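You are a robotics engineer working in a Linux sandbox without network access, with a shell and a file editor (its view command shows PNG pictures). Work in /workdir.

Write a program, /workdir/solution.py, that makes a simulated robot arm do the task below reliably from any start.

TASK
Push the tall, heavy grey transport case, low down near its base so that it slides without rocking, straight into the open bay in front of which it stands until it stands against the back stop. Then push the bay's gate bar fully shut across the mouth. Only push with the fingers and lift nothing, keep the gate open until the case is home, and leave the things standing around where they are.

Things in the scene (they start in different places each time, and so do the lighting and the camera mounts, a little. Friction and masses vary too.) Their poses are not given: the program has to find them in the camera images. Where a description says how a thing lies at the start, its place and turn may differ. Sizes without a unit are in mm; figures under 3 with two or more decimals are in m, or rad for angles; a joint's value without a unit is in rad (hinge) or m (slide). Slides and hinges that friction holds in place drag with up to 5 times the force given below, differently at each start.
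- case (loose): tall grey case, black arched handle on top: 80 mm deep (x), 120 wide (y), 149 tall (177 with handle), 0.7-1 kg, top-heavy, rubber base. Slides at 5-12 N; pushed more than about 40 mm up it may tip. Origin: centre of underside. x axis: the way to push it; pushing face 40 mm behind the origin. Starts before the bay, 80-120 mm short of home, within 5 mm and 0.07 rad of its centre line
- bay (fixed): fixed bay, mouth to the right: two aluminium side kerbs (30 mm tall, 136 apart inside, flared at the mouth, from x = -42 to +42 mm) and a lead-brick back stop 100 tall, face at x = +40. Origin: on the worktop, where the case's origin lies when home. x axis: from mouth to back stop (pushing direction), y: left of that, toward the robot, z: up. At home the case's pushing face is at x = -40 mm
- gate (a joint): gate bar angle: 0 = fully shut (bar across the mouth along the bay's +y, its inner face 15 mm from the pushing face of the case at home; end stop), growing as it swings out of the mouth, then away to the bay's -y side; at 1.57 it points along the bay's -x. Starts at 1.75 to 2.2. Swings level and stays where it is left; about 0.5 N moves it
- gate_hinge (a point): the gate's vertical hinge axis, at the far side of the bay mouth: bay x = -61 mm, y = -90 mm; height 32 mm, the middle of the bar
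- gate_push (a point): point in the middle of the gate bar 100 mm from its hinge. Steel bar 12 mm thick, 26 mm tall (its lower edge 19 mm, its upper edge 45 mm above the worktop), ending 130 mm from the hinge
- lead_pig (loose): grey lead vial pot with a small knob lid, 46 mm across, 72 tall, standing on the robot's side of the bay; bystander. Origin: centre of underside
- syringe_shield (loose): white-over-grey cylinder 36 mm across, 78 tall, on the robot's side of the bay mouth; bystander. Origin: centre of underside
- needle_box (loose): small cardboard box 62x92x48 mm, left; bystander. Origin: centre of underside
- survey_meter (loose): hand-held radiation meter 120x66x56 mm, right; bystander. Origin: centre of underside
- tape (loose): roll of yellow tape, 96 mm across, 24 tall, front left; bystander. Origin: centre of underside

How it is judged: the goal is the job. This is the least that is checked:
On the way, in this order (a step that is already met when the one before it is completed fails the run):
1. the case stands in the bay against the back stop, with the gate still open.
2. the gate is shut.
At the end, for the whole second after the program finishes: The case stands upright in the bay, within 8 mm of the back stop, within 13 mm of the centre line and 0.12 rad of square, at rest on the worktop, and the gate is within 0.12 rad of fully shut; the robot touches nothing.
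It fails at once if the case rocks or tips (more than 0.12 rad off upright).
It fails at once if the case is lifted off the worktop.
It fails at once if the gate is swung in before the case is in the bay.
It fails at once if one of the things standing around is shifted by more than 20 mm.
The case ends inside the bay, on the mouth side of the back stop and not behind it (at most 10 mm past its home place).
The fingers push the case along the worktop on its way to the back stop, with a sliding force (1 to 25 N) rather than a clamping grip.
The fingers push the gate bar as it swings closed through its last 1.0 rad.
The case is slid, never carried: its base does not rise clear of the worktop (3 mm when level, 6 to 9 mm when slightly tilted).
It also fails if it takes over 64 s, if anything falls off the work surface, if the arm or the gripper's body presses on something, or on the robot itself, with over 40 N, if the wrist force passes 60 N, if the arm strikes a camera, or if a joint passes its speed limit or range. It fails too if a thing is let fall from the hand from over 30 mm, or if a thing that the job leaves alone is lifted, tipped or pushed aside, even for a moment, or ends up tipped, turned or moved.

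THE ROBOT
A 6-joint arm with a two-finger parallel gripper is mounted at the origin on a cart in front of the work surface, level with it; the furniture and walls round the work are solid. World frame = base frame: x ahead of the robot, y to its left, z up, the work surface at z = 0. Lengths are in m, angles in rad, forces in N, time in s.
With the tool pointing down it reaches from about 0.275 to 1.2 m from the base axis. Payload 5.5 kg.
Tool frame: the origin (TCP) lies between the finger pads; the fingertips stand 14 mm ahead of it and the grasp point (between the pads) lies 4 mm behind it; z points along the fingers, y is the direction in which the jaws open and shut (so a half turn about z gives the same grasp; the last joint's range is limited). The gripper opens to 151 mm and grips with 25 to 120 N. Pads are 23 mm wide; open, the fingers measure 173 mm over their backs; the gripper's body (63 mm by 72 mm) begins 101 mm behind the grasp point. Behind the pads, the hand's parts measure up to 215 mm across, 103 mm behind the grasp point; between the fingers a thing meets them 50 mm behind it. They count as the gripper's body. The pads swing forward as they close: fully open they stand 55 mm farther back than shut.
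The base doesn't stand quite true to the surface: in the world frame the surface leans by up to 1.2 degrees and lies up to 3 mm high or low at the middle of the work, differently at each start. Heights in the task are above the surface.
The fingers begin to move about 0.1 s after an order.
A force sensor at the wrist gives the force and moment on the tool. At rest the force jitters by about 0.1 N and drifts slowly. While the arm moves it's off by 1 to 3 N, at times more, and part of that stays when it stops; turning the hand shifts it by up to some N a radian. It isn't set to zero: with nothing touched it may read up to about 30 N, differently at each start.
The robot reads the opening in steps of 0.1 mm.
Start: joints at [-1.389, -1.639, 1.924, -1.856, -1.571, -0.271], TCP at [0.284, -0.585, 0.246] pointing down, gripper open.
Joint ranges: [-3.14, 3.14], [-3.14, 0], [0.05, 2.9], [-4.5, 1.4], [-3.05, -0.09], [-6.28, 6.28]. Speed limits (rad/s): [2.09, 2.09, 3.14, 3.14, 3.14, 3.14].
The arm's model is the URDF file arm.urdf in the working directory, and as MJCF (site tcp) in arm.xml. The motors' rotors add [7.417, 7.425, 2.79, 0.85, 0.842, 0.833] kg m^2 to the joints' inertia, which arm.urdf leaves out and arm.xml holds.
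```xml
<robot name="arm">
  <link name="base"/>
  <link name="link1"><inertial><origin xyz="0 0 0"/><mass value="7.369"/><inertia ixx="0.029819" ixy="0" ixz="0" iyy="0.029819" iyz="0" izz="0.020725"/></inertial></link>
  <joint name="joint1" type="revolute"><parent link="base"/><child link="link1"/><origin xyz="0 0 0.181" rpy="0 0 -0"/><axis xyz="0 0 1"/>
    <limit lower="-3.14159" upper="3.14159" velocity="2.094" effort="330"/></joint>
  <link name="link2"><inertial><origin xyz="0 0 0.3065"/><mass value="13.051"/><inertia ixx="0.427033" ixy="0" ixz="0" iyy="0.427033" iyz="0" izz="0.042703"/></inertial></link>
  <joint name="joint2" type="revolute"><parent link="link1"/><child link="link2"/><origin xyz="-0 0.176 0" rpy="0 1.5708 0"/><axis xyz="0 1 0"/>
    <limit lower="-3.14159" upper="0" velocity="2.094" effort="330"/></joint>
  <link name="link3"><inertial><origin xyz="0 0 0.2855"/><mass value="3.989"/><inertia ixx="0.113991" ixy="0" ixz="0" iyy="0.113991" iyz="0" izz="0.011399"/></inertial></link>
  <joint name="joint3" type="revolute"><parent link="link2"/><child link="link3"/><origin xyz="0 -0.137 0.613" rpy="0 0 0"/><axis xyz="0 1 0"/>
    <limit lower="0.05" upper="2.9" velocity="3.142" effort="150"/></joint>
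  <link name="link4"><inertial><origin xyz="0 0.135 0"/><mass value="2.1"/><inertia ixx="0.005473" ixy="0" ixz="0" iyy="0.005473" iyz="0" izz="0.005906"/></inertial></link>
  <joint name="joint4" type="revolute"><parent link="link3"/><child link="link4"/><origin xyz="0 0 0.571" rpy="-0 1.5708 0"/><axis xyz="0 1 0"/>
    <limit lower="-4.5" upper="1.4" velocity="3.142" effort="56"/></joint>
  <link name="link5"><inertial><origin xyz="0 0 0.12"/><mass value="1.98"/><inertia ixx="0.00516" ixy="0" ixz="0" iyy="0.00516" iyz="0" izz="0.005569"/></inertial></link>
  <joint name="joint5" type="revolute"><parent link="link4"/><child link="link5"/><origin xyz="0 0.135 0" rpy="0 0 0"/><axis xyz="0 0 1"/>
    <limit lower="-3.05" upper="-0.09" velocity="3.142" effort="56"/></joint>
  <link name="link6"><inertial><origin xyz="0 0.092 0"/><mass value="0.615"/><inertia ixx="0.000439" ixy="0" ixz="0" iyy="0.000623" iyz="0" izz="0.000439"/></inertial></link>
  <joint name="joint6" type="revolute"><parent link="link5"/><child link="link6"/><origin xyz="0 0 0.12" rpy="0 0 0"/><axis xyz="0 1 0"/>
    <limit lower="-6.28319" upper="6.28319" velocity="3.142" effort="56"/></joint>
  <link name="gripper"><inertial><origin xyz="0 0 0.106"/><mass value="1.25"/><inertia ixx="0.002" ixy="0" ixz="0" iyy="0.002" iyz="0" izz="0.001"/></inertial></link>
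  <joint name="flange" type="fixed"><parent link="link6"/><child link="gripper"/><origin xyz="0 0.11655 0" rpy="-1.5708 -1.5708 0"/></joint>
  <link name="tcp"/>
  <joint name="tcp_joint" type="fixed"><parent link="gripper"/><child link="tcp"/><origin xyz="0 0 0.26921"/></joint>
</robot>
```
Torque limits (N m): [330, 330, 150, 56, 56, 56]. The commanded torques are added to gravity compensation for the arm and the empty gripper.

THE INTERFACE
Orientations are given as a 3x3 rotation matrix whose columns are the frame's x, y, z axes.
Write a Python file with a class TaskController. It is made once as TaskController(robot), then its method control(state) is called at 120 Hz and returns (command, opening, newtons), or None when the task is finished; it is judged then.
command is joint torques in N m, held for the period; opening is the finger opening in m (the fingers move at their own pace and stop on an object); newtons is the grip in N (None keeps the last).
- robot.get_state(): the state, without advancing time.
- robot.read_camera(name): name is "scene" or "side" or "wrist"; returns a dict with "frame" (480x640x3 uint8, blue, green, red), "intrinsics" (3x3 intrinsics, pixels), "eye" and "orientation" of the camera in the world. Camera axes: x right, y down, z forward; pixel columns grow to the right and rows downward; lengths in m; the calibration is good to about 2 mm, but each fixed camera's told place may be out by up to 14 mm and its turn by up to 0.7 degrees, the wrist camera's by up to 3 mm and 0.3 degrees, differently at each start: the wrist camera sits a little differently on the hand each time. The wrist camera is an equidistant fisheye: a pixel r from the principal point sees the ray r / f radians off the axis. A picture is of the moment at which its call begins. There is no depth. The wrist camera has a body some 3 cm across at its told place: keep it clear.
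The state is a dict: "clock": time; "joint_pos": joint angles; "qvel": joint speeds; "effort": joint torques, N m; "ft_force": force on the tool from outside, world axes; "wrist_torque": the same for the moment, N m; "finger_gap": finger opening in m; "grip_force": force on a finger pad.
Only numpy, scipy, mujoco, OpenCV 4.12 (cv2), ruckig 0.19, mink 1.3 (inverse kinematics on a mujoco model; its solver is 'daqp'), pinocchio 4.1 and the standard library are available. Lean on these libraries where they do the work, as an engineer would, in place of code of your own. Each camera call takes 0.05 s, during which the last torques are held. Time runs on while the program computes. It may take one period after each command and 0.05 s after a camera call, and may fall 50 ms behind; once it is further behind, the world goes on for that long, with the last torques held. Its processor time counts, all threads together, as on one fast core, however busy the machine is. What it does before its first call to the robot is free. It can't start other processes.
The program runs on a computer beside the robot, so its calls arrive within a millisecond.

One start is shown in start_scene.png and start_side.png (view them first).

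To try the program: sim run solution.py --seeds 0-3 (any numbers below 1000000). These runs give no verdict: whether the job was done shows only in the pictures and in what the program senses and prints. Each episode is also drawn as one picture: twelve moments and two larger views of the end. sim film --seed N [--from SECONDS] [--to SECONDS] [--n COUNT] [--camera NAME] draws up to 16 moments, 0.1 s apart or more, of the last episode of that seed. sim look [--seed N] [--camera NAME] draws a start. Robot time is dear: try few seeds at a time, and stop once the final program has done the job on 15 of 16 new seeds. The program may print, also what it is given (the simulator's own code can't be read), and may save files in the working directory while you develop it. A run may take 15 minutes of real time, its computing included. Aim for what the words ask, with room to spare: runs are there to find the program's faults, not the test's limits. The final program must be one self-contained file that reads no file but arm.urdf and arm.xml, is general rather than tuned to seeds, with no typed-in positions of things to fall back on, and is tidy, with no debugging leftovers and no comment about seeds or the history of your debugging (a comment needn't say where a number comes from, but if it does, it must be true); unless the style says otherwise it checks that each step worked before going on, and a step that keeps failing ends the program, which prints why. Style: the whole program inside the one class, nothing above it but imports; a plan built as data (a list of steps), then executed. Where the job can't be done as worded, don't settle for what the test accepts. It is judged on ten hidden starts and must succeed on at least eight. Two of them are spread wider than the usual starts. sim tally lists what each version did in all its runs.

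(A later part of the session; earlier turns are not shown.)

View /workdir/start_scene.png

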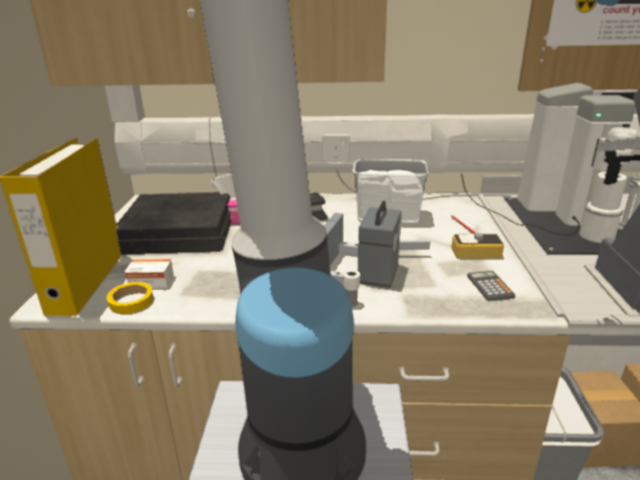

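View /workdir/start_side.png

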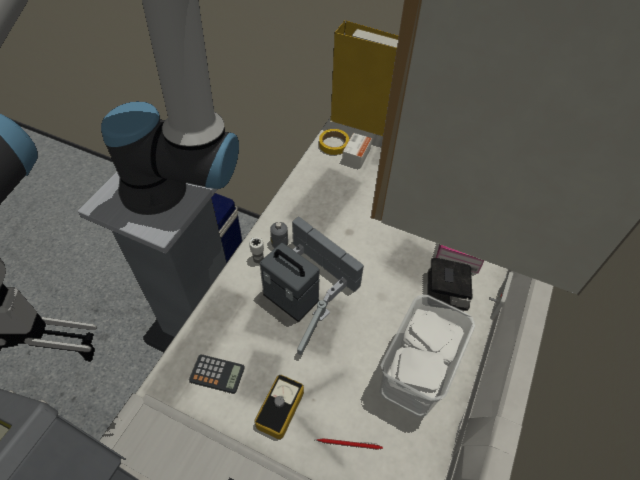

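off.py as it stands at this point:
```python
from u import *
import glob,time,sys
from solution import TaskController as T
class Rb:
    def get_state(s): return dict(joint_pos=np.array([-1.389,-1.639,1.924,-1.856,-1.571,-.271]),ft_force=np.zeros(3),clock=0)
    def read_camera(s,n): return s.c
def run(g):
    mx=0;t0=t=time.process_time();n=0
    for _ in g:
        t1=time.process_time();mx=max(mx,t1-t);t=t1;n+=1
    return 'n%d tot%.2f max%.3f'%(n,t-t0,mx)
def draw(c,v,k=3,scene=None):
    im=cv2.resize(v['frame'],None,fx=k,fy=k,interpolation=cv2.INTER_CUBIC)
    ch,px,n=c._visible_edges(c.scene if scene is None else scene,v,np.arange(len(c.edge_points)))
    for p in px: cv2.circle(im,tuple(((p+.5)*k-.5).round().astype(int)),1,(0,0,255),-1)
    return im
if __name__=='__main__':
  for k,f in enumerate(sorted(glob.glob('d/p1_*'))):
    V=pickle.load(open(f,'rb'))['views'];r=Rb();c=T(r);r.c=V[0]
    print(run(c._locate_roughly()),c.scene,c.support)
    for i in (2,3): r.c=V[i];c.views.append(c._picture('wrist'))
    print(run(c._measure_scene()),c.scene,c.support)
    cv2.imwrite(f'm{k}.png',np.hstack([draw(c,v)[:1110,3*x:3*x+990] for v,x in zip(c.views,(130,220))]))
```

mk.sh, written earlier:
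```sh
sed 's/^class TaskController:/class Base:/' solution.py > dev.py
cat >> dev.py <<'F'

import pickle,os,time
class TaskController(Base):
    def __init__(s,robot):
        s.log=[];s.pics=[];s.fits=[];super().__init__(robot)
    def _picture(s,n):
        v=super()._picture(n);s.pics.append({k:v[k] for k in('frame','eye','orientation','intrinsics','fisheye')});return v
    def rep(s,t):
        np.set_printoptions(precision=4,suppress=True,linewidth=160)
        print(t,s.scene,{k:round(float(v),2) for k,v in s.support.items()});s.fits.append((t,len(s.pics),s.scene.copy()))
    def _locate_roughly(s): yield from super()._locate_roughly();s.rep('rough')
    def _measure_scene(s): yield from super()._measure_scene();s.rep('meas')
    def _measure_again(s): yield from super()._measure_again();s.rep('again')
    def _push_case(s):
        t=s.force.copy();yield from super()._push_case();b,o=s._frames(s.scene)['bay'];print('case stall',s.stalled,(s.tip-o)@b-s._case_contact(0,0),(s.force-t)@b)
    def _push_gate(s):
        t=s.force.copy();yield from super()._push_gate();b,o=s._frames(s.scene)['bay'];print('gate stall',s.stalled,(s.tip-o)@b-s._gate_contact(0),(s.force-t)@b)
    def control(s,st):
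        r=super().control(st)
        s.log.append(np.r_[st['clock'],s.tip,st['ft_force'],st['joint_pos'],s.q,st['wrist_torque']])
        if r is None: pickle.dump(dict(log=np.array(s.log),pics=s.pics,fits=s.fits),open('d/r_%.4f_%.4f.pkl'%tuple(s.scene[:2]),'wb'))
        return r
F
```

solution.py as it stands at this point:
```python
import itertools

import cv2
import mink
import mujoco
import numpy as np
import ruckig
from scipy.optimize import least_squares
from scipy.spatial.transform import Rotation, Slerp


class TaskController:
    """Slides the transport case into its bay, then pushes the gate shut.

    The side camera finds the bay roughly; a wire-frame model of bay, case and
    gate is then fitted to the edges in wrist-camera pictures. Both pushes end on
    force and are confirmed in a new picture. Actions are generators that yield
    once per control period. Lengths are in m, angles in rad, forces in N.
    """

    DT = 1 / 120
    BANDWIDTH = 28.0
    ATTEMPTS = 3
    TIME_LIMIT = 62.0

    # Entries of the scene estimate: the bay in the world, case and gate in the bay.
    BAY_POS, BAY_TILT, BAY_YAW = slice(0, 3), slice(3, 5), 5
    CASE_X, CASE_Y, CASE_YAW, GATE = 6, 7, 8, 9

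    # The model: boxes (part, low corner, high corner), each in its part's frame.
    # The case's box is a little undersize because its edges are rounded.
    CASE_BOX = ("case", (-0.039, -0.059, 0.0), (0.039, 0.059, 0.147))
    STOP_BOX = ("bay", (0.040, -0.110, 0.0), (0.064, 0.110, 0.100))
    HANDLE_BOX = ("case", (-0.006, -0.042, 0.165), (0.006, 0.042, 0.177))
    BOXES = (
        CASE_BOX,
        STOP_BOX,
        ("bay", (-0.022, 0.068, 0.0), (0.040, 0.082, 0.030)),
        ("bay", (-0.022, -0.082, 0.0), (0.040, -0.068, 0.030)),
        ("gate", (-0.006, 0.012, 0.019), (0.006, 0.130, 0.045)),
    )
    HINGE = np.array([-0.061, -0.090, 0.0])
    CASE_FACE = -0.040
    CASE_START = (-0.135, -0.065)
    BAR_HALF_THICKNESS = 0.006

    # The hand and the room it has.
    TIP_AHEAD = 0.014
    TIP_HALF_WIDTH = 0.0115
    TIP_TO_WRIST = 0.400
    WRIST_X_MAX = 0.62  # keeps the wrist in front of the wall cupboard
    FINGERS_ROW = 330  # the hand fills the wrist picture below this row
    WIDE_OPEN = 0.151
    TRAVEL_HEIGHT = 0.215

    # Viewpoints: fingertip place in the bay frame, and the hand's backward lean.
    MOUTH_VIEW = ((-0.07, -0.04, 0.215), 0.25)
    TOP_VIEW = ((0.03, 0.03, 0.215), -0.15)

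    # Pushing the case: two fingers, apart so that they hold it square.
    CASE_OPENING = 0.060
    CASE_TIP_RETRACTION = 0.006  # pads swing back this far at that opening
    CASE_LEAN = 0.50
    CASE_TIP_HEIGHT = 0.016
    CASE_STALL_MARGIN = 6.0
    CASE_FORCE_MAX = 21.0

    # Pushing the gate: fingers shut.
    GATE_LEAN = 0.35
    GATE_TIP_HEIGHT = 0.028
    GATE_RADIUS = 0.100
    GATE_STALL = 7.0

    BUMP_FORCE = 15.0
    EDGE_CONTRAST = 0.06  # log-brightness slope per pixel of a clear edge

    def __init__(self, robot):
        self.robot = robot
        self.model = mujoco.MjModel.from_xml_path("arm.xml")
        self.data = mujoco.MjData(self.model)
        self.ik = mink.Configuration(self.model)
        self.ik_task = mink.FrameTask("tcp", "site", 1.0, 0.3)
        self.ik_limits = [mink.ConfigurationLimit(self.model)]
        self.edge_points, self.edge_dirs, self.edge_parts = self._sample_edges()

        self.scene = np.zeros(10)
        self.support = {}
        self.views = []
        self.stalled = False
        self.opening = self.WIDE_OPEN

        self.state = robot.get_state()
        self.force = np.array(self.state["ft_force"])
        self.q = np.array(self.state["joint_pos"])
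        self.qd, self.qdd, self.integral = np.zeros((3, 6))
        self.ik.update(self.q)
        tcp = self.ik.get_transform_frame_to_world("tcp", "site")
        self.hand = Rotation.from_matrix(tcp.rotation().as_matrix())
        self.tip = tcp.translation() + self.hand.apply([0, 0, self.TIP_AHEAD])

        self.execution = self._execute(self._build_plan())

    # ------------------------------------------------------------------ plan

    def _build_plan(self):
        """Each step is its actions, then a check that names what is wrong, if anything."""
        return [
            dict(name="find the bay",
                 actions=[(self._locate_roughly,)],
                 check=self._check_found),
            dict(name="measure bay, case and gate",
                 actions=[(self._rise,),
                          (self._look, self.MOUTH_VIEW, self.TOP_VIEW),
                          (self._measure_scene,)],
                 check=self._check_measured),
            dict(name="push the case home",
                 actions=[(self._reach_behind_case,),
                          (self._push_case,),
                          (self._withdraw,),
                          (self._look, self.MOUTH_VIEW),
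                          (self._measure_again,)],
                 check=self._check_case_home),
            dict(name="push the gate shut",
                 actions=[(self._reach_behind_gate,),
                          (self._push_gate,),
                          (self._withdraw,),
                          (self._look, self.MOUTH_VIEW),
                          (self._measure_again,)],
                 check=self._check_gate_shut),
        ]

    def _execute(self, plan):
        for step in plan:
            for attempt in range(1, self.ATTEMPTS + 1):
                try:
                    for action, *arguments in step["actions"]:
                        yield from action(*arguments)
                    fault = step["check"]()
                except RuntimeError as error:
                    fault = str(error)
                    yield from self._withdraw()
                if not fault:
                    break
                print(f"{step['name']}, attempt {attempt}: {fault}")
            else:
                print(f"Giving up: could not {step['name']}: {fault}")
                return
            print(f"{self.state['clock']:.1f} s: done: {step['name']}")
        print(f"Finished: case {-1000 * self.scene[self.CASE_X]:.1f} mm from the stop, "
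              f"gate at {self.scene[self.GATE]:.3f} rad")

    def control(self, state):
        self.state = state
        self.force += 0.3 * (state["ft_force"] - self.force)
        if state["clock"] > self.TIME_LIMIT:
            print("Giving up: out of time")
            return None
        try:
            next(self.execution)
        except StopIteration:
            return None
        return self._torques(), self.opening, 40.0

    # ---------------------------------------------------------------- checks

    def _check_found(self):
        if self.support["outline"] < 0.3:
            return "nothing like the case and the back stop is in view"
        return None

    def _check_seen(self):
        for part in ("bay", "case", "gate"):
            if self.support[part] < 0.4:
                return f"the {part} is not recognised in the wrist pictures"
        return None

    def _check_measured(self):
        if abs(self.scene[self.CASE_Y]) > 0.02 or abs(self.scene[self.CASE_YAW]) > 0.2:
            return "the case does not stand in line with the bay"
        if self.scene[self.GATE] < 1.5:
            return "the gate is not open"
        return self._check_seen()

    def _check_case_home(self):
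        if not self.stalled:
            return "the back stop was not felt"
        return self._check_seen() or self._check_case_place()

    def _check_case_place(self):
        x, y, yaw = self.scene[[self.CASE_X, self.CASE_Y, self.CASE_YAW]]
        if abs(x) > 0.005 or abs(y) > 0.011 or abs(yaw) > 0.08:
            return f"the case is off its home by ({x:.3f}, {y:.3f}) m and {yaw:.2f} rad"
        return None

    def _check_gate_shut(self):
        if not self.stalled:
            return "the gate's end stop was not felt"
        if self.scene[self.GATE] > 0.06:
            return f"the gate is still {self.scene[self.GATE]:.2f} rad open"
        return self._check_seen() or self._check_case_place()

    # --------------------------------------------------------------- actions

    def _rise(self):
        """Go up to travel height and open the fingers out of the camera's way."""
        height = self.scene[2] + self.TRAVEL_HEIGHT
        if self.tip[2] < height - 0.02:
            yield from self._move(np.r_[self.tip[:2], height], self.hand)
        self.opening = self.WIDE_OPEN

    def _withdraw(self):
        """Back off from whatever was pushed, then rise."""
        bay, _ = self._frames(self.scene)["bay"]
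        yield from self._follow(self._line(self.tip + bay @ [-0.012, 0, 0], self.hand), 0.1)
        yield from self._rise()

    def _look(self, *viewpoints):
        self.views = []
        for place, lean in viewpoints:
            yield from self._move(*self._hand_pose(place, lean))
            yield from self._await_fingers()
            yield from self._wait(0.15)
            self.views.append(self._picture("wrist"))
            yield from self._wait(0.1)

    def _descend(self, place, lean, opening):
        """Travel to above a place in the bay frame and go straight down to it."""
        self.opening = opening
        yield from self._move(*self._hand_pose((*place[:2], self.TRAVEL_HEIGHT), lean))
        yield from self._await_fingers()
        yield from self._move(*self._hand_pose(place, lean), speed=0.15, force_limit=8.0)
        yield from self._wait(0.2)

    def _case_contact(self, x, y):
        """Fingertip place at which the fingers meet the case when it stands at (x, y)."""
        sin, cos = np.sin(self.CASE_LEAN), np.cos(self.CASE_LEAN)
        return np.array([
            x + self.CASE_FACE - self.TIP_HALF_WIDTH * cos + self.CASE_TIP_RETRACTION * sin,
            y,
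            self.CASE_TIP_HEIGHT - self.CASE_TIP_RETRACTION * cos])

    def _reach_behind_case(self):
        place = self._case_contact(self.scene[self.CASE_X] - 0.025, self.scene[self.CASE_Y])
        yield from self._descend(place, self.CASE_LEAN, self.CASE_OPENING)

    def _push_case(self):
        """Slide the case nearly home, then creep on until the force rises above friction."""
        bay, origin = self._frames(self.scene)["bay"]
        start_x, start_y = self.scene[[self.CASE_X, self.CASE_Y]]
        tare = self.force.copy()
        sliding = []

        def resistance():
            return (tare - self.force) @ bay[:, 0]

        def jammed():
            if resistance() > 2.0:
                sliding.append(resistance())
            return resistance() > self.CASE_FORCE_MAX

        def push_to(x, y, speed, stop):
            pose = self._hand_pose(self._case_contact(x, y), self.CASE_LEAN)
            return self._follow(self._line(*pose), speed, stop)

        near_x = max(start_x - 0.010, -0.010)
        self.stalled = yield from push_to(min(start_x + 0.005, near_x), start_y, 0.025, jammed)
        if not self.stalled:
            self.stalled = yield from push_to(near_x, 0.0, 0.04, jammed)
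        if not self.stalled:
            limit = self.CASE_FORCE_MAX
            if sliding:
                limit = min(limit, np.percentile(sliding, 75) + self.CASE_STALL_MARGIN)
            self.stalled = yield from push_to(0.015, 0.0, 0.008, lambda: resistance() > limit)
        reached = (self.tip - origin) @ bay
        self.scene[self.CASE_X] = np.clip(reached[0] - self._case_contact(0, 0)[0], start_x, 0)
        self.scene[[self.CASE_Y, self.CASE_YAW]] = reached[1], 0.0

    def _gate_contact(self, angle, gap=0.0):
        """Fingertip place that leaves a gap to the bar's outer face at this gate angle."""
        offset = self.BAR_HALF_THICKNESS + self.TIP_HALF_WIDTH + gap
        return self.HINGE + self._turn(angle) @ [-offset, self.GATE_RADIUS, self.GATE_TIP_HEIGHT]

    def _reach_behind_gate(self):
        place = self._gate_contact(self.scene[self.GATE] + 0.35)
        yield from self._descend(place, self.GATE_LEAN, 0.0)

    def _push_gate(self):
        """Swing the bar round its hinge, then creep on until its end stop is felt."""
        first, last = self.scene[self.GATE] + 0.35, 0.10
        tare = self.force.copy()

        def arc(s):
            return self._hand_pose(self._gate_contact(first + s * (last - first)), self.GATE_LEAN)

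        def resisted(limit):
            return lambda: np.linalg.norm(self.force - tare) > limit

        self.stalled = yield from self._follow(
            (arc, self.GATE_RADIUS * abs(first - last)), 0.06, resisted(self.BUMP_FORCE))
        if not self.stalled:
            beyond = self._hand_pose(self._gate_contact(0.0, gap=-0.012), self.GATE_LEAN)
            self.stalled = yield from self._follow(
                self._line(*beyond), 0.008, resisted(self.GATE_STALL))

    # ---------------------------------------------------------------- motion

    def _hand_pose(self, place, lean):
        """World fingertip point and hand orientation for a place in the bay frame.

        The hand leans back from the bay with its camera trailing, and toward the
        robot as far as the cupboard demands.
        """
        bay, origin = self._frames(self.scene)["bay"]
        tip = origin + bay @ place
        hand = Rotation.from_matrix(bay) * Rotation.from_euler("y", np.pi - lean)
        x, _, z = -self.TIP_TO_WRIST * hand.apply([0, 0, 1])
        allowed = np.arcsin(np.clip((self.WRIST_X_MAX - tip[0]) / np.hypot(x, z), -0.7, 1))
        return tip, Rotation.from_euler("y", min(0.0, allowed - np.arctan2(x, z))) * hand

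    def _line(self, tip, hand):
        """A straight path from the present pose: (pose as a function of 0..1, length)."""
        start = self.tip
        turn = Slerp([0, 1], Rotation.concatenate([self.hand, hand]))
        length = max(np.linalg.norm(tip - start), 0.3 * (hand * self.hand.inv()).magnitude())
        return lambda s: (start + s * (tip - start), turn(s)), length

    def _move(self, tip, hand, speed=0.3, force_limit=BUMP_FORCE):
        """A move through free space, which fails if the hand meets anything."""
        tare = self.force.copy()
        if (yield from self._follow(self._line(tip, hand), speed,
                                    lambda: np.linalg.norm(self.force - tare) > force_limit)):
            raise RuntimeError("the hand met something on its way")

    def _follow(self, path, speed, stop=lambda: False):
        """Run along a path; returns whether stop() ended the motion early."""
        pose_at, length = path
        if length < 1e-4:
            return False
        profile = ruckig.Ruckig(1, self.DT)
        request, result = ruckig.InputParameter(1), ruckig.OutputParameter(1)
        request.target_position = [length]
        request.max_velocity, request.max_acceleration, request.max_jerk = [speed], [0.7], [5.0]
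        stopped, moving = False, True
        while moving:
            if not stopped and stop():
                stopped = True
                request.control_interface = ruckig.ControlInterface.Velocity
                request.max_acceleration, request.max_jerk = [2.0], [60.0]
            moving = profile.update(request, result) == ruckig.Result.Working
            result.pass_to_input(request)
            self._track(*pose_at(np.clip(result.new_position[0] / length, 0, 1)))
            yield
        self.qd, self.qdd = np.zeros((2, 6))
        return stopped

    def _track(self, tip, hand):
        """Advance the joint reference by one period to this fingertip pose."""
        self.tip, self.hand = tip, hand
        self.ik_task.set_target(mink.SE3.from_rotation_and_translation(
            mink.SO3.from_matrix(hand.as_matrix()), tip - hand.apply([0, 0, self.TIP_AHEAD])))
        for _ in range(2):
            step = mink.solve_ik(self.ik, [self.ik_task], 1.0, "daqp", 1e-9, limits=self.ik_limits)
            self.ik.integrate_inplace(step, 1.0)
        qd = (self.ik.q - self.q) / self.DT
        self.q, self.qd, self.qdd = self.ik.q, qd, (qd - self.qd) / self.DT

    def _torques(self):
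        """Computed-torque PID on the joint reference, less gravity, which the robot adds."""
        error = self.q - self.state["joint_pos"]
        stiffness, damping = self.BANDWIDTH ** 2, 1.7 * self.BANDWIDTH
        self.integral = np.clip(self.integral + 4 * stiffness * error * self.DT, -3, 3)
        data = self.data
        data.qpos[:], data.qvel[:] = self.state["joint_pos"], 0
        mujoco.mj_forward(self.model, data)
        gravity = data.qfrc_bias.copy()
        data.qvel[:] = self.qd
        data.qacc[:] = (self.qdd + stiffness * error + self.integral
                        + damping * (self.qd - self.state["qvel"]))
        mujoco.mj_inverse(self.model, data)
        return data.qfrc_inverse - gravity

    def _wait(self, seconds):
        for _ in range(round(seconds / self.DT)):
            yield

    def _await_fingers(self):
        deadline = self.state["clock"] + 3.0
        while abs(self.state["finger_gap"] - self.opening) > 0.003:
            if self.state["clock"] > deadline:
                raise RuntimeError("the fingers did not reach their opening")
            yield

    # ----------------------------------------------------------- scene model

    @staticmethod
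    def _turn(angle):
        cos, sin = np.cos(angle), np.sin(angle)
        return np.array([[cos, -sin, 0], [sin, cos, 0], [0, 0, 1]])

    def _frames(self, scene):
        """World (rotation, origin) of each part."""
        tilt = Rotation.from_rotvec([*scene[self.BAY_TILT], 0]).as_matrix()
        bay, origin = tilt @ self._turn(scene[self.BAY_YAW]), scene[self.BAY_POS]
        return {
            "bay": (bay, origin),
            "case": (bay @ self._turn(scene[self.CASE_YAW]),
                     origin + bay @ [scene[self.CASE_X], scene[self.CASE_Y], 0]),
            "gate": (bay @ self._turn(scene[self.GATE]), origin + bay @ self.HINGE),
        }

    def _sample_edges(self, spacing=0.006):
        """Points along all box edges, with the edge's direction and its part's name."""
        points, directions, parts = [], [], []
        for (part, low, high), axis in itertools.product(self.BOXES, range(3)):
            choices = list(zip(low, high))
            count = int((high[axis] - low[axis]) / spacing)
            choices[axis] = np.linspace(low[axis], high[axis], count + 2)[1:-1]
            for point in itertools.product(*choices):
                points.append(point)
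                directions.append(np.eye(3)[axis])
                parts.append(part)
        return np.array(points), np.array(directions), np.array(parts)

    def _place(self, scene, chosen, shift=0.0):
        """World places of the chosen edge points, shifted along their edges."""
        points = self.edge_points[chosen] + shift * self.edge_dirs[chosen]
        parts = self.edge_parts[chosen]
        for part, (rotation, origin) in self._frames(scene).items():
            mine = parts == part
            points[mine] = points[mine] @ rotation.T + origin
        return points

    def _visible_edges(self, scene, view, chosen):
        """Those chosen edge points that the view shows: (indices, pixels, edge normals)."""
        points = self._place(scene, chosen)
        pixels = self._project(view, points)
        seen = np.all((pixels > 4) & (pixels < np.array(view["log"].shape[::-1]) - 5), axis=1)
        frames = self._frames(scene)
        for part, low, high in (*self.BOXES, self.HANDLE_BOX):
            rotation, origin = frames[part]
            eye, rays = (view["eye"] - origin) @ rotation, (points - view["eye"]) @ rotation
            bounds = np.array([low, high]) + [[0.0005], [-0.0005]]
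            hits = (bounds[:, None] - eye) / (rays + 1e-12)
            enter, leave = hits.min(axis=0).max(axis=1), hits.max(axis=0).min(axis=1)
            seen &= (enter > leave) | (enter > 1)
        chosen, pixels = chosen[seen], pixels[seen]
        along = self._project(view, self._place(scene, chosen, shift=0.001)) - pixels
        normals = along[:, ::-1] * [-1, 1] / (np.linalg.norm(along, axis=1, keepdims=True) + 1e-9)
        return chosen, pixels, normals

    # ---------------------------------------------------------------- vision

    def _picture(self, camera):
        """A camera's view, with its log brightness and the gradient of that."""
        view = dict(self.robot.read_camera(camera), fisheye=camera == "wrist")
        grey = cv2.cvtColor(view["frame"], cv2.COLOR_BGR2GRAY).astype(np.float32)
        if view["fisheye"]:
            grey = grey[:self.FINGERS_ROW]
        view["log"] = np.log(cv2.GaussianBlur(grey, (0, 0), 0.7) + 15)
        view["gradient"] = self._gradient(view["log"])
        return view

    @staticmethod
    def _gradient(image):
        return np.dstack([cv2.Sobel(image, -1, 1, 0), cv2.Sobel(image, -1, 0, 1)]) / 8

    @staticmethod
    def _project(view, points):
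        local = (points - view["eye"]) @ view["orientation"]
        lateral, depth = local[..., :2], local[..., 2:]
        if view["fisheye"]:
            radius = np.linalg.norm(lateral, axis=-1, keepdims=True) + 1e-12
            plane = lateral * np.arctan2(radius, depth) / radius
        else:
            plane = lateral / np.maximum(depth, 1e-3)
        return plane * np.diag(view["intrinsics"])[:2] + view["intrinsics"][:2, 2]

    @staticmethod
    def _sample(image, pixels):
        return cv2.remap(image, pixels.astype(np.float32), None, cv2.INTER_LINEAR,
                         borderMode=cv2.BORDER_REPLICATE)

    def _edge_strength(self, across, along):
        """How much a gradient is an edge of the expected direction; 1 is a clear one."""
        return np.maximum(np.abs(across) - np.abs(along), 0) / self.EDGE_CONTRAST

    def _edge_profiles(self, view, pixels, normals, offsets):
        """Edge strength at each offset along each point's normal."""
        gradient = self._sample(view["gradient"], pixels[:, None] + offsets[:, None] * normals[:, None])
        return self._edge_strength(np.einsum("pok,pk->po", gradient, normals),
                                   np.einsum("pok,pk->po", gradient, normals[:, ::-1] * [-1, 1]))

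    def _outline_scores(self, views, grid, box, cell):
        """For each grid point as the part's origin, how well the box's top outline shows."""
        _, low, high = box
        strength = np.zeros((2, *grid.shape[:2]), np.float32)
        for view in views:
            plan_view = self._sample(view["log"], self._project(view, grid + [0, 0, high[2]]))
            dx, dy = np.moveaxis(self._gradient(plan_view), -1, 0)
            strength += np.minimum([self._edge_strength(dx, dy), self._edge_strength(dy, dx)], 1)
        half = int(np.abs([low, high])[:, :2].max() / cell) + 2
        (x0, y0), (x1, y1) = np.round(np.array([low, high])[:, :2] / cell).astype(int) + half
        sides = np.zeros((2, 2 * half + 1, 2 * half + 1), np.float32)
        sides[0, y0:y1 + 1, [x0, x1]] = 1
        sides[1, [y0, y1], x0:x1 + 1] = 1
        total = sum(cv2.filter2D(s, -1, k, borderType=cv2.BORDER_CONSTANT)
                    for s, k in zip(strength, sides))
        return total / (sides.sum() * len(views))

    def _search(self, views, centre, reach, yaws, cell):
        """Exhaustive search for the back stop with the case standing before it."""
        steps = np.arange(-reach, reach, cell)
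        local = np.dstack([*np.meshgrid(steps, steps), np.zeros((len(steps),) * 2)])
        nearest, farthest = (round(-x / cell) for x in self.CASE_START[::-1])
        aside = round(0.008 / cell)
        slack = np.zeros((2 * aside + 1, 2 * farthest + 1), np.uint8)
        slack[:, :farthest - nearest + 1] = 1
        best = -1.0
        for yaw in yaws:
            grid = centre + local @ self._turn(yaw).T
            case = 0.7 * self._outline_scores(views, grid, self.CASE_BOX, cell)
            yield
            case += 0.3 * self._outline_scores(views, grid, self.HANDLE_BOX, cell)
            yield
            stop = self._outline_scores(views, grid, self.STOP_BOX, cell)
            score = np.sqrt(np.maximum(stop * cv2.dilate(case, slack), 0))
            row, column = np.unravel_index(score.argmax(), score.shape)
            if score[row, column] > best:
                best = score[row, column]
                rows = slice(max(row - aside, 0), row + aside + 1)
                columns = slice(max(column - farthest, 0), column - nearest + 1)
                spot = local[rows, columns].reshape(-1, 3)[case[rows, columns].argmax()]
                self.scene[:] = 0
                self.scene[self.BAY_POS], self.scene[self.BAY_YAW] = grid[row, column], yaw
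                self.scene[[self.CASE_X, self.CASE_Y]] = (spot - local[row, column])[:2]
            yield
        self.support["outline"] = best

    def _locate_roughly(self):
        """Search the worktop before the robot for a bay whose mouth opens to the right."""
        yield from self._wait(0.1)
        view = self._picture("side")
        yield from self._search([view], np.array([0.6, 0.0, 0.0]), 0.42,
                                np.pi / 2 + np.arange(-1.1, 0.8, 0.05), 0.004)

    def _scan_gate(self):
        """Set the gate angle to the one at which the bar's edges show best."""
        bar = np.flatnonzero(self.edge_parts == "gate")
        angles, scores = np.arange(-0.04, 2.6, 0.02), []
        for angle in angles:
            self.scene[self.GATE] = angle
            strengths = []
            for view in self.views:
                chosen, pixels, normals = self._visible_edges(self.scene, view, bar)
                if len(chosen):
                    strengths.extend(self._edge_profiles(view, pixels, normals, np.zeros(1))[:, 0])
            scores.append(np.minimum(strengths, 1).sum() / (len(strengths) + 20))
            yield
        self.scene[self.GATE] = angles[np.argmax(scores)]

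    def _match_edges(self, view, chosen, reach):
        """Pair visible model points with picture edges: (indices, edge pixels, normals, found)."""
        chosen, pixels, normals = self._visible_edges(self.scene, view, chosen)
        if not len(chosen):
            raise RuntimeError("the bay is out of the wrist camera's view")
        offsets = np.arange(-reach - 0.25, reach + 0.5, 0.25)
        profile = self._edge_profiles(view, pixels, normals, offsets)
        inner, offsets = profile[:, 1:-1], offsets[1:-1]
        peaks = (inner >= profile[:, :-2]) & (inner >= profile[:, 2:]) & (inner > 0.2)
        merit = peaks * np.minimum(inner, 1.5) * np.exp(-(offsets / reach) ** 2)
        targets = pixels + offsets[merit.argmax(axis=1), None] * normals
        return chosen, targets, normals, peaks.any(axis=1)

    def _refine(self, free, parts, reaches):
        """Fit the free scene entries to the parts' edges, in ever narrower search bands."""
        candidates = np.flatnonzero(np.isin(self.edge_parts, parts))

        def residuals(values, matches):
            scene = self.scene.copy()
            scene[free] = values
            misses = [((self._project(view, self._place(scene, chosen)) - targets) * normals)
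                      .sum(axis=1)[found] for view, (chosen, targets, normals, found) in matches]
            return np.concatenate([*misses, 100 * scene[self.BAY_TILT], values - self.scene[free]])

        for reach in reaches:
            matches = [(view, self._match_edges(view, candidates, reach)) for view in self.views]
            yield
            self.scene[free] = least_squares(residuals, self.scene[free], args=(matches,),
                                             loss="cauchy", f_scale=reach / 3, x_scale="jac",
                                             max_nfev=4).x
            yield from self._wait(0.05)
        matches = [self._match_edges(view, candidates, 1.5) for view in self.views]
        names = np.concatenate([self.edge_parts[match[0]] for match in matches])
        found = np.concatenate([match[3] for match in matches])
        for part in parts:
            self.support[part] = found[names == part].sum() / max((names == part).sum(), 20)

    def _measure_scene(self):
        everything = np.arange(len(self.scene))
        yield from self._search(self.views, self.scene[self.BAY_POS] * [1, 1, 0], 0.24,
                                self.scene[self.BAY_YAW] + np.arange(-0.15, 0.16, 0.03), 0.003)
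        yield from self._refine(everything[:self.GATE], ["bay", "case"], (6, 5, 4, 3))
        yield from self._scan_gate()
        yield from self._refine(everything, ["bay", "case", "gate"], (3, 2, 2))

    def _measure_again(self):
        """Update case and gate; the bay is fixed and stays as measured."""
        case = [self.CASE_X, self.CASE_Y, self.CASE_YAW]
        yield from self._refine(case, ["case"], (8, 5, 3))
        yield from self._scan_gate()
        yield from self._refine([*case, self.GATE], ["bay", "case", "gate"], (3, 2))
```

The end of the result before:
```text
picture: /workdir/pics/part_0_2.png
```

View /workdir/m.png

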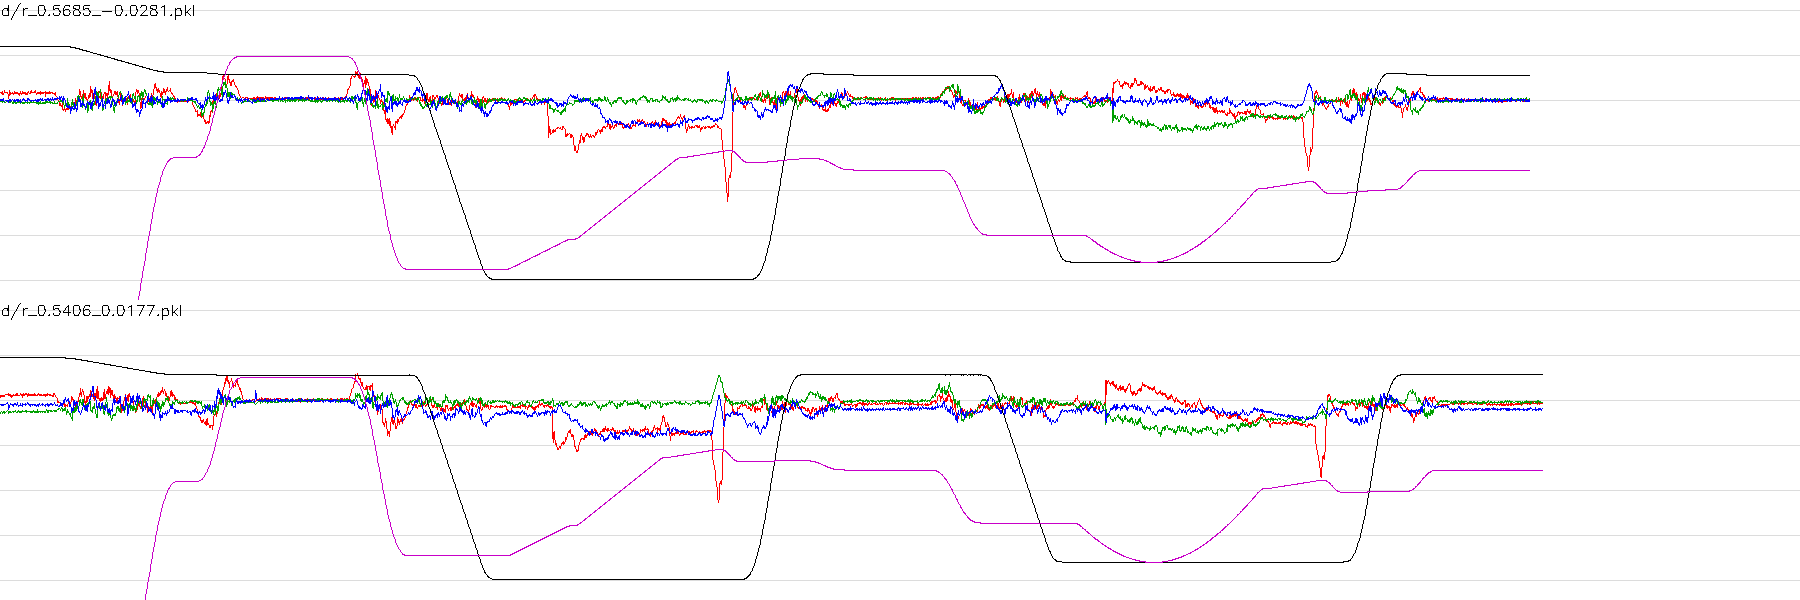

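```bash
cd /workdir; cp dev.py touch.py; cat >> touch.py <<'E'
Dev=TaskController
class TaskController(Dev):
    def _build_plan(s):
        return super()._build_plan()[:2]+[dict(name='touch',actions=[(s.touch,)],check=lambda:None)]
    def touch(s):
        b,o=s._frames(s.scene)['bay']
        p=s._case_contact(s.scene[6]-.03,0);p[2]=.025
        yield from s._descend(p,.5,.06)
        for lean,op in((.5,.06),(.5,0),(.35,0)):
            s.opening=op;yield from s._move(*s._hand_pose(p,lean));yield from s._await_fingers();yield from s._wait(.3)
            t=s.force.copy()
            yield from s._follow(s._line(*s._hand_pose(p-[0,0,.035],lean)),.012,lambda:s.force[2]-t[2]>2.5)
            print(lean,op,(s.tip-o)@b,s.force-t)
            yield from s._move(*s._hand_pose(p,lean))
E
sim run touch.py --seeds 3-4
```

```text
seed 3: ran (20.92 s)
  peaks (forces smoothed over 0.04 s; joint_speed as a share of its limit): {'wrist_N': 5.86, 'joint_speed': 0.78}
  printed:
    rough [ 0.5704  0.0709  0.      0.      0.      1.0708 -0.096   0.004   0.      0.    ] {'outline': 0.78}
    1.1 s: done: find the bay
    meas [ 0.5544  0.0851 -0.001   0.0097 -0.0241  1.0433 -0.0958 -0.0022  0.0333  1.8377] {'outline': 0.78, 'bay': 0.9, 'case': 0.92, 'gate': 0.91}
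    7.2 s: done: measure bay, case and gate
    0.5 0.06 [-0.1731  0.     -0.0001] [-2.2987  0.0559  5.0788]
    0.5 0 [-0.1731 -0.      0.0051] [-2.3099  0.0103  6.2589]
    0.35 0 [-0.1731 -0.      0.0036] [-2.4921  0.2883  6.2845]
    19.6 s: done: touch
    Finished: case 95.8 mm from the stop, gate at 1.838 rad
seed 4: ran (20.14 s)
  peaks (forces smoothed over 0.04 s; joint_speed as a share of its limit): {'wrist_N': 6.54, 'joint_speed': 0.68}
  printed:
    rough [ 0.588   0.0179  0.      0.      0.      0.9708 -0.096  -0.008   0.      0.    ] {'outline': 0.83}
    1.1 s: done: find the bay
    meas [ 0.5962  0.0206  0.0009 -0.0014  0.0039  0.9872 -0.0963 -0.0022 -0.0463  1.9119] {'outline': 0.87, 'bay': 0.88, 'case': 0.97, 'gate': 0.94}
    7.0 s: done: measure bay, case and gate
    0.5 0.06 [-0.1735  0.      0.0022] [-2.1421 -0.0818  5.8113]
    0.5 0 [-0.1735  0.      0.0074] [-2.2069 -0.0054  5.4091]
    0.35 0 [-0.1735  0.      0.0058] [-2.6151  0.5133  6.985 ]
    18.8 s: done: touch
    Finished: case 96.3 mm from the stop, gate at 1.912 rad
seed 3 drawn, picture: /workdir/pics/film_7_3.png
seed 4 drawn, picture: /workdir/pics/film_7_4.png
2 run
```

```bash
cd /workdir; python - <<'E'
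s=open('solution.py').read()
def rep(a,b,n=1):
    global s
    assert s.count(a)==n,(a,s.count(a)); s=s.replace(a,b)
rep("    TIME_LIMIT = 62.0\n","    LAST_START = 47.0  # s; an attempt begun later might not end in time\n")
rep("    TIP_HALF_WIDTH = 0.0115\n","    TIP_HALF_WIDTH = 0.014\n")
rep("    BAR_HALF_THICKNESS = 0.006\n","    BAR_HALF_THICKNESS = 0.006\n    GATE_OPEN_RANGE = (1.45, 2.6)\n    GATE_FULL_RANGE = (-0.04, 2.6)\n")
rep("    CASE_FORCE_MAX = 21.0\n","    CASE_FORCE_MAX = 21.0\n    CASE_GIVE_RATE = 0.001  # m/s of vertical yielding per N\n    CASE_GIVE_MAX = 0.004\n")
rep("    GATE_RADIUS = 0.100\n","    GATE_RADIUS = 0.100\n    GATE_RUN_UP = 0.35\n")
rep("self.scene[self.GATE] + 0.35","self.scene[self.GATE] + self.GATE_RUN_UP",2)
rep("""(self._measure_again,)],
                 check=self._check_case_home""","""(self._measure_again, self.GATE_OPEN_RANGE)],
                 check=self._check_case_home""")
rep("(self._measure_again,)]","(self._measure_again, self.GATE_FULL_RANGE)]")
a=s.index("    def _execute");b=s.index("    # ---------------------------------------------------------------- checks")
s=s[:a]+'''    def _execute(self, plan):
        for step in plan:
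            for attempt in range(1, self.ATTEMPTS + 1):
                if self.state["clock"] > self.LAST_START:
                    raise RuntimeError(f"no time left to {step['name']}")
                fault = yield from self._attempt(step)
                if not fault:
                    break
                print(f"{step['name']}, attempt {attempt}: {fault}")
            else:
                raise RuntimeError(f"could not {step['name']}: {fault}")
            print(f"{self.state['clock']:.1f} s: done: {step['name']}")
        print(f"Finished: case {-1000 * self.scene[self.CASE_X]:.1f} mm from the stop, "
              f"gate at {self.scene[self.GATE]:.3f} rad")

    def _attempt(self, step):
        """Run one step; returns what went wrong, or None."""
        try:
            for action, *arguments in step["actions"]:
                yield from action(*arguments)
        except RuntimeError as error:
            yield from self._withdraw()
            return str(error)
        return step["check"]()

    def control(self, state):
        self.state = state
        self.force += 0.3 * (state["ft_force"] - self.force)
        try:
            next(self.execution)
        except StopIteration:
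            return None
        except RuntimeError as error:
            print(f"Giving up: {error}")
            return None
        return self._torques(), self.opening, 40.0

'''+s[b:]
rep('''        if self.scene[self.GATE] < 1.5:
            return "the gate is not open"
''','''        if abs(self.scene[self.BAY_POS][2]) > 0.015:
            return "the bay does not seem to stand on the worktop"
''')
rep('''        """Go up to travel height and open the fingers out of the camera's way."""
        height = self.scene[2] + self.TRAVEL_HEIGHT
        if self.tip[2] < height - 0.02:
            yield from self._move(np.r_[self.tip[:2], height], self.hand)
''','''        """Go up to travel height and open the fingers out of the camera's way."""
        if self.tip[2] < self.TRAVEL_HEIGHT:
            yield from self._move(np.r_[self.tip[:2], self.TRAVEL_HEIGHT], self.hand)
''')
rep('''                 actions=[(self._rise,),
                          (self._look, self.MOUTH''','''                 actions=[(self._look, self.MOUTH''')
rep('''    def _rise(self):
        """Go up to travel height and open the fingers out of the camera's way."""
        if self.tip[2] < self.TRAVEL_HEIGHT:
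            yield from self._move(np.r_[self.tip[:2], self.TRAVEL_HEIGHT], self.hand)
        self.opening = self.WIDE_OPEN

    def _withdraw(self):
        """Back off from whatever was pushed, then rise."""
        bay, _ = self._frames(self.scene)["bay"]
        yield from self._follow(self._line(self.tip + bay @ [-0.012, 0, 0], self.hand), 0.1)
        yield from self._rise()

    def _look(self, *viewpoints):
        self.views = []
''','''    def _withdraw(self):
        """Back off from whatever was pushed, then rise to travel height."""
        bay, _ = self._frames(self.scene)["bay"]
        yield from self._follow(self._line(self.tip + bay @ [-0.015, 0, 0], self.hand), 0.1)
        yield from self._move(np.r_[self.tip[:2], max(self.tip[2], self.TRAVEL_HEIGHT)], self.hand)

    def _look(self, *viewpoints):
        """Take a wrist picture from each viewpoint, the fingers opened out of the way."""
        self.opening = self.WIDE_OPEN
        self.views = []
''')
a=s.index("    def _push_case");b=s.index("        reached = (self.tip")
s=s[:a]+'''    def _push_case(self):
        """Slide the case nearly home, then creep on until the force rises above friction.

        The fingers yield vertically, so that their friction neither lifts nor loads the case.
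        """
        bay, origin = self._frames(self.scene)["bay"]
        start_x, start_y = self.scene[[self.CASE_X, self.CASE_Y]]
        tare = self.force.copy()
        sliding, give = [], 0.0

        def resistance():
            return (tare - self.force) @ bay[:, 0]

        def push_to(x, y, speed, limit):
            start = (self.tip - origin) @ bay - [0, 0, give]
            stroke = self._case_contact(x, y) - start

            def pose_at(s):
                nonlocal give
                if resistance() > 1.5:
                    sliding.append(resistance())
                    give += self.CASE_GIVE_RATE * (self.force - tare)[2] * self.DT
                    give = np.clip(give, -self.CASE_GIVE_MAX, self.CASE_GIVE_MAX)
                return self._hand_pose(start + s * stroke + [0, 0, give], self.CASE_LEAN)

            return self._follow((pose_at, np.linalg.norm(stroke)), speed,
                                lambda: resistance() > limit)

        near_x, limit = max(start_x, 0.0) - 0.010, self.CASE_FORCE_MAX
        self.stalled = yield from push_to(min(start_x + 0.005, near_x), start_y, 0.025, limit)
        if not self.stalled:
            self.stalled = yield from push_to(near_x, 0.0, 0.04, limit)
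        if not self.stalled:
            if sliding:
                limit = min(limit, np.percentile(sliding, 75) + self.CASE_STALL_MARGIN)
            self.stalled = yield from push_to(0.015, 0.0, 0.008, limit)
'''+s[b:]
rep("near_x, limit = max(start_x, 0.0) - 0.010, self.CASE_FORCE_MAX","near_x, limit = -0.010, self.CASE_FORCE_MAX")
rep("0.3 * (hand * self.hand.inv())","0.5 * (hand * self.hand.inv())")
rep("speed=0.3, force_limit","speed=0.25, force_limit")
rep('''        """Exhaustive search for the back stop with the case standing before it."""
        steps = np.arange(-reach, reach, cell)
        local = np.dstack([*np.meshgrid(steps, steps), np.zeros((len(steps),) * 2)])
''','''        """Exhaustive search, within reach of centre, for the back stop with the case before it."""
        margin = 0.19  # room on the grid for the outlines themselves
        steps = np.arange(-reach - margin, reach + margin, cell)
        local = np.dstack([*np.meshgrid(steps, steps), np.zeros((len(steps),) * 2)])
        allowed = np.linalg.norm(local, axis=2) <= reach
''')
rep("score = np.sqrt(","score = allowed * np.sqrt(")
rep("np.array([0.6, 0.0, 0.0]), 0.42,","np.array([0.6, 0.0, 0.0]), 0.28,")
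rep("[1, 1, 0], 0.24,","[1, 1, 0], 0.06,")
rep("def _scan_gate(self):","def _scan_gate(self, gate_range):")
rep("np.arange(-0.04, 2.6, 0.02), []","np.arange(*gate_range, 0.02), []")
rep("""        yield from self._scan_gate()
        yield from self._refine(everything""","""        yield from self._scan_gate(self.GATE_OPEN_RANGE)
        yield from self._refine(everything""")
rep("def _measure_again(self):","def _measure_again(self, gate_range):")
rep("self._scan_gate()","self._scan_gate(gate_range)")
open('solution.py','w').write(s)
E
sed -i 's/def _measure_again(s): yield from super()._measure_again()/def _measure_again(s,g): yield from super()._measure_again(g)/' mk.sh; sh mk.sh; python off.py
cat > kin.py <<'E'
from off import *
import itertools,mujoco
from multiprocessing import Pool
lim=np.array([2.09,2.09,3.14,3.14,3.14,3.14])
def one(a):
    bx,by,yaw=a
    c=T(Rb());c.scene=np.array([bx,by,0,0,0,yaw,-.125,0,0,2.25]);c.state['finger_gap']=0
    def fin():
        return;yield
    c._await_fingers=fin
    def g():
        for v in (c.MOUTH_VIEW,c.TOP_VIEW): yield from c._move(*c._hand_pose(*v))
        for f in (c._reach_behind_case,c._push_case,c._withdraw): yield from f()
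        yield from c._move(*c._hand_pose(*c.MOUTH_VIEW))
        for f in (c._reach_behind_gate,c._push_gate,c._withdraw): yield from f()
        yield from c._move(*c._hand_pose(*c.MOUTH_VIEW))
    sp=np.zeros(6);cl=9;Q=[];d=c.data;ymin=9
    for n,_ in enumerate(g()):
        sp=np.maximum(sp,abs(c.qd)/lim);Q.append(c.q)
        if n%6==0:
            d.qpos[:]=c.q;mujoco.mj_kinematics(c.model,d);R=d.site_xmat[0].reshape(3,3);p=d.site_xpos[0]
            pts=[(d.xpos[4],.07),(d.xpos[5],.07),(d.xpos[6],.07),(d.xpos[7],.05),(p+R@[.094,-.013,-.21],.025),(p+R@[0,.1,-.107],.02),(p+R@[0,-.1,-.107],.02)]
            for P,r in pts: cl=min(cl,np.linalg.norm(np.maximum([.72-P[0],-.16-P[1],.41-P[2]],0))-r)
    Q=np.array(Q)
    return a,round(n/120,1),sp.max().round(2),sp.argmax(),round(cl,3),Q[:,2].max().round(2),Q[:,4].min().round(2),Q[:,4].max().round(2),Q[:,0].max().round(2)
for r in Pool(4).map(one,list(itertools.product((.48,.57,.66),(-.1,.15),(.7,1.15,1.6)))): print(*r)
E
python kin.py
```

```text
n126 tot1.42 max0.023 [ 0.5814 -0.0236  0.      0.      0.      0.9708 -0.104  -0.004   0.      0.    ] {'outline': np.float32(0.8013947)}
n140 tot0.51 max0.020 [ 0.5665 -0.0293 -0.0005  0.0132 -0.0054  0.9885 -0.0968  0.0013 -0.0596  1.7989] {'outline': np.float32(0.74057597), 'bay': np.float64(0.9012987012987013), 'case': np.float64(0.9724137931034482), 'gate': np.float64(0.8840579710144928)}
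n126 tot1.37 max0.020 [ 0.5482  0.004   0.      0.      0.      1.2208 -0.08   -0.004   0.      0.    ] {'outline': np.float32(0.8190729)}
n140 tot0.49 max0.015 [ 0.5298 -0.0034  0.0008 -0.001   0.0128  1.2157 -0.0609 -0.0079  0.0114  1.9782] {'outline': np.float32(0.5671951), 'bay': np.float64(0.5331010452961672), 'case': np.float64(0.9507692307692308), 'gate': np.float64(0.36551724137931035)}
(0.48, -0.1, 0.7) 31.0 0.5 0 0.121 2.62 -1.7 -1.09 -0.37
(0.48, -0.1, 1.15) 30.1 0.41 0 0.152 2.44 -1.72 -1.17 -0.38
(0.48, -0.1, 1.6) 30.2 0.32 0 0.072 2.28 -1.71 -1.23 -0.42
(0.48, 0.15, 0.7) 31.0 1.01 0 0.121 2.82 -1.65 -1.07 0.11
(0.48, 0.15, 1.15) 31.1 0.51 0 0.068 2.64 -1.7 -1.08 0.14
(0.48, 0.15, 1.6) 31.1 0.4 0 0.03 2.45 -1.72 -1.15 0.14
(0.57, -0.1, 0.7) 31.0 0.42 0 0.031 2.54 -1.7 -1.07 -0.32
(0.57, -0.1, 1.15) 30.3 0.34 0 0.071 2.32 -1.72 -1.13 -0.32
(0.57, -0.1, 1.6) 30.6 0.28 0 0.059 2.15 -1.71 -1.06 -0.35
(0.57, 0.15, 0.7) 31.1 0.61 0 0.031 2.77 -1.66 -1.07 0.09
(0.57, 0.15, 1.15) 31.2 0.4 0 0.026 2.51 -1.7 -1.07 0.12
(0.57, 0.15, 1.6) 31.5 0.33 0 0.001 2.3 -1.72 -1.1 0.12
(0.66, -0.1, 0.7) 30.4 0.42 0 0.03 2.45 -1.63 -1.07 -0.32
(0.66, -0.1, 1.15) 30.5 0.32 0 0.03 2.19 -1.68 -1.02 -0.29
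(0.66, -0.1, 1.6) 31.2 0.27 0 0.03 2.13 -1.71 -0.88 -0.3
(0.66, 0.15, 0.7) 30.7 0.52 0 0.03 2.68 -1.68 -1.07 0.09
(0.66, 0.15, 1.15) 31.3 0.35 0 0.0 2.38 -1.71 -1.07 0.11
(0.66, 0.15, 1.6) 32.0 0.29 0 -0.017 2.27 -1.72 -1.0 0.1
```

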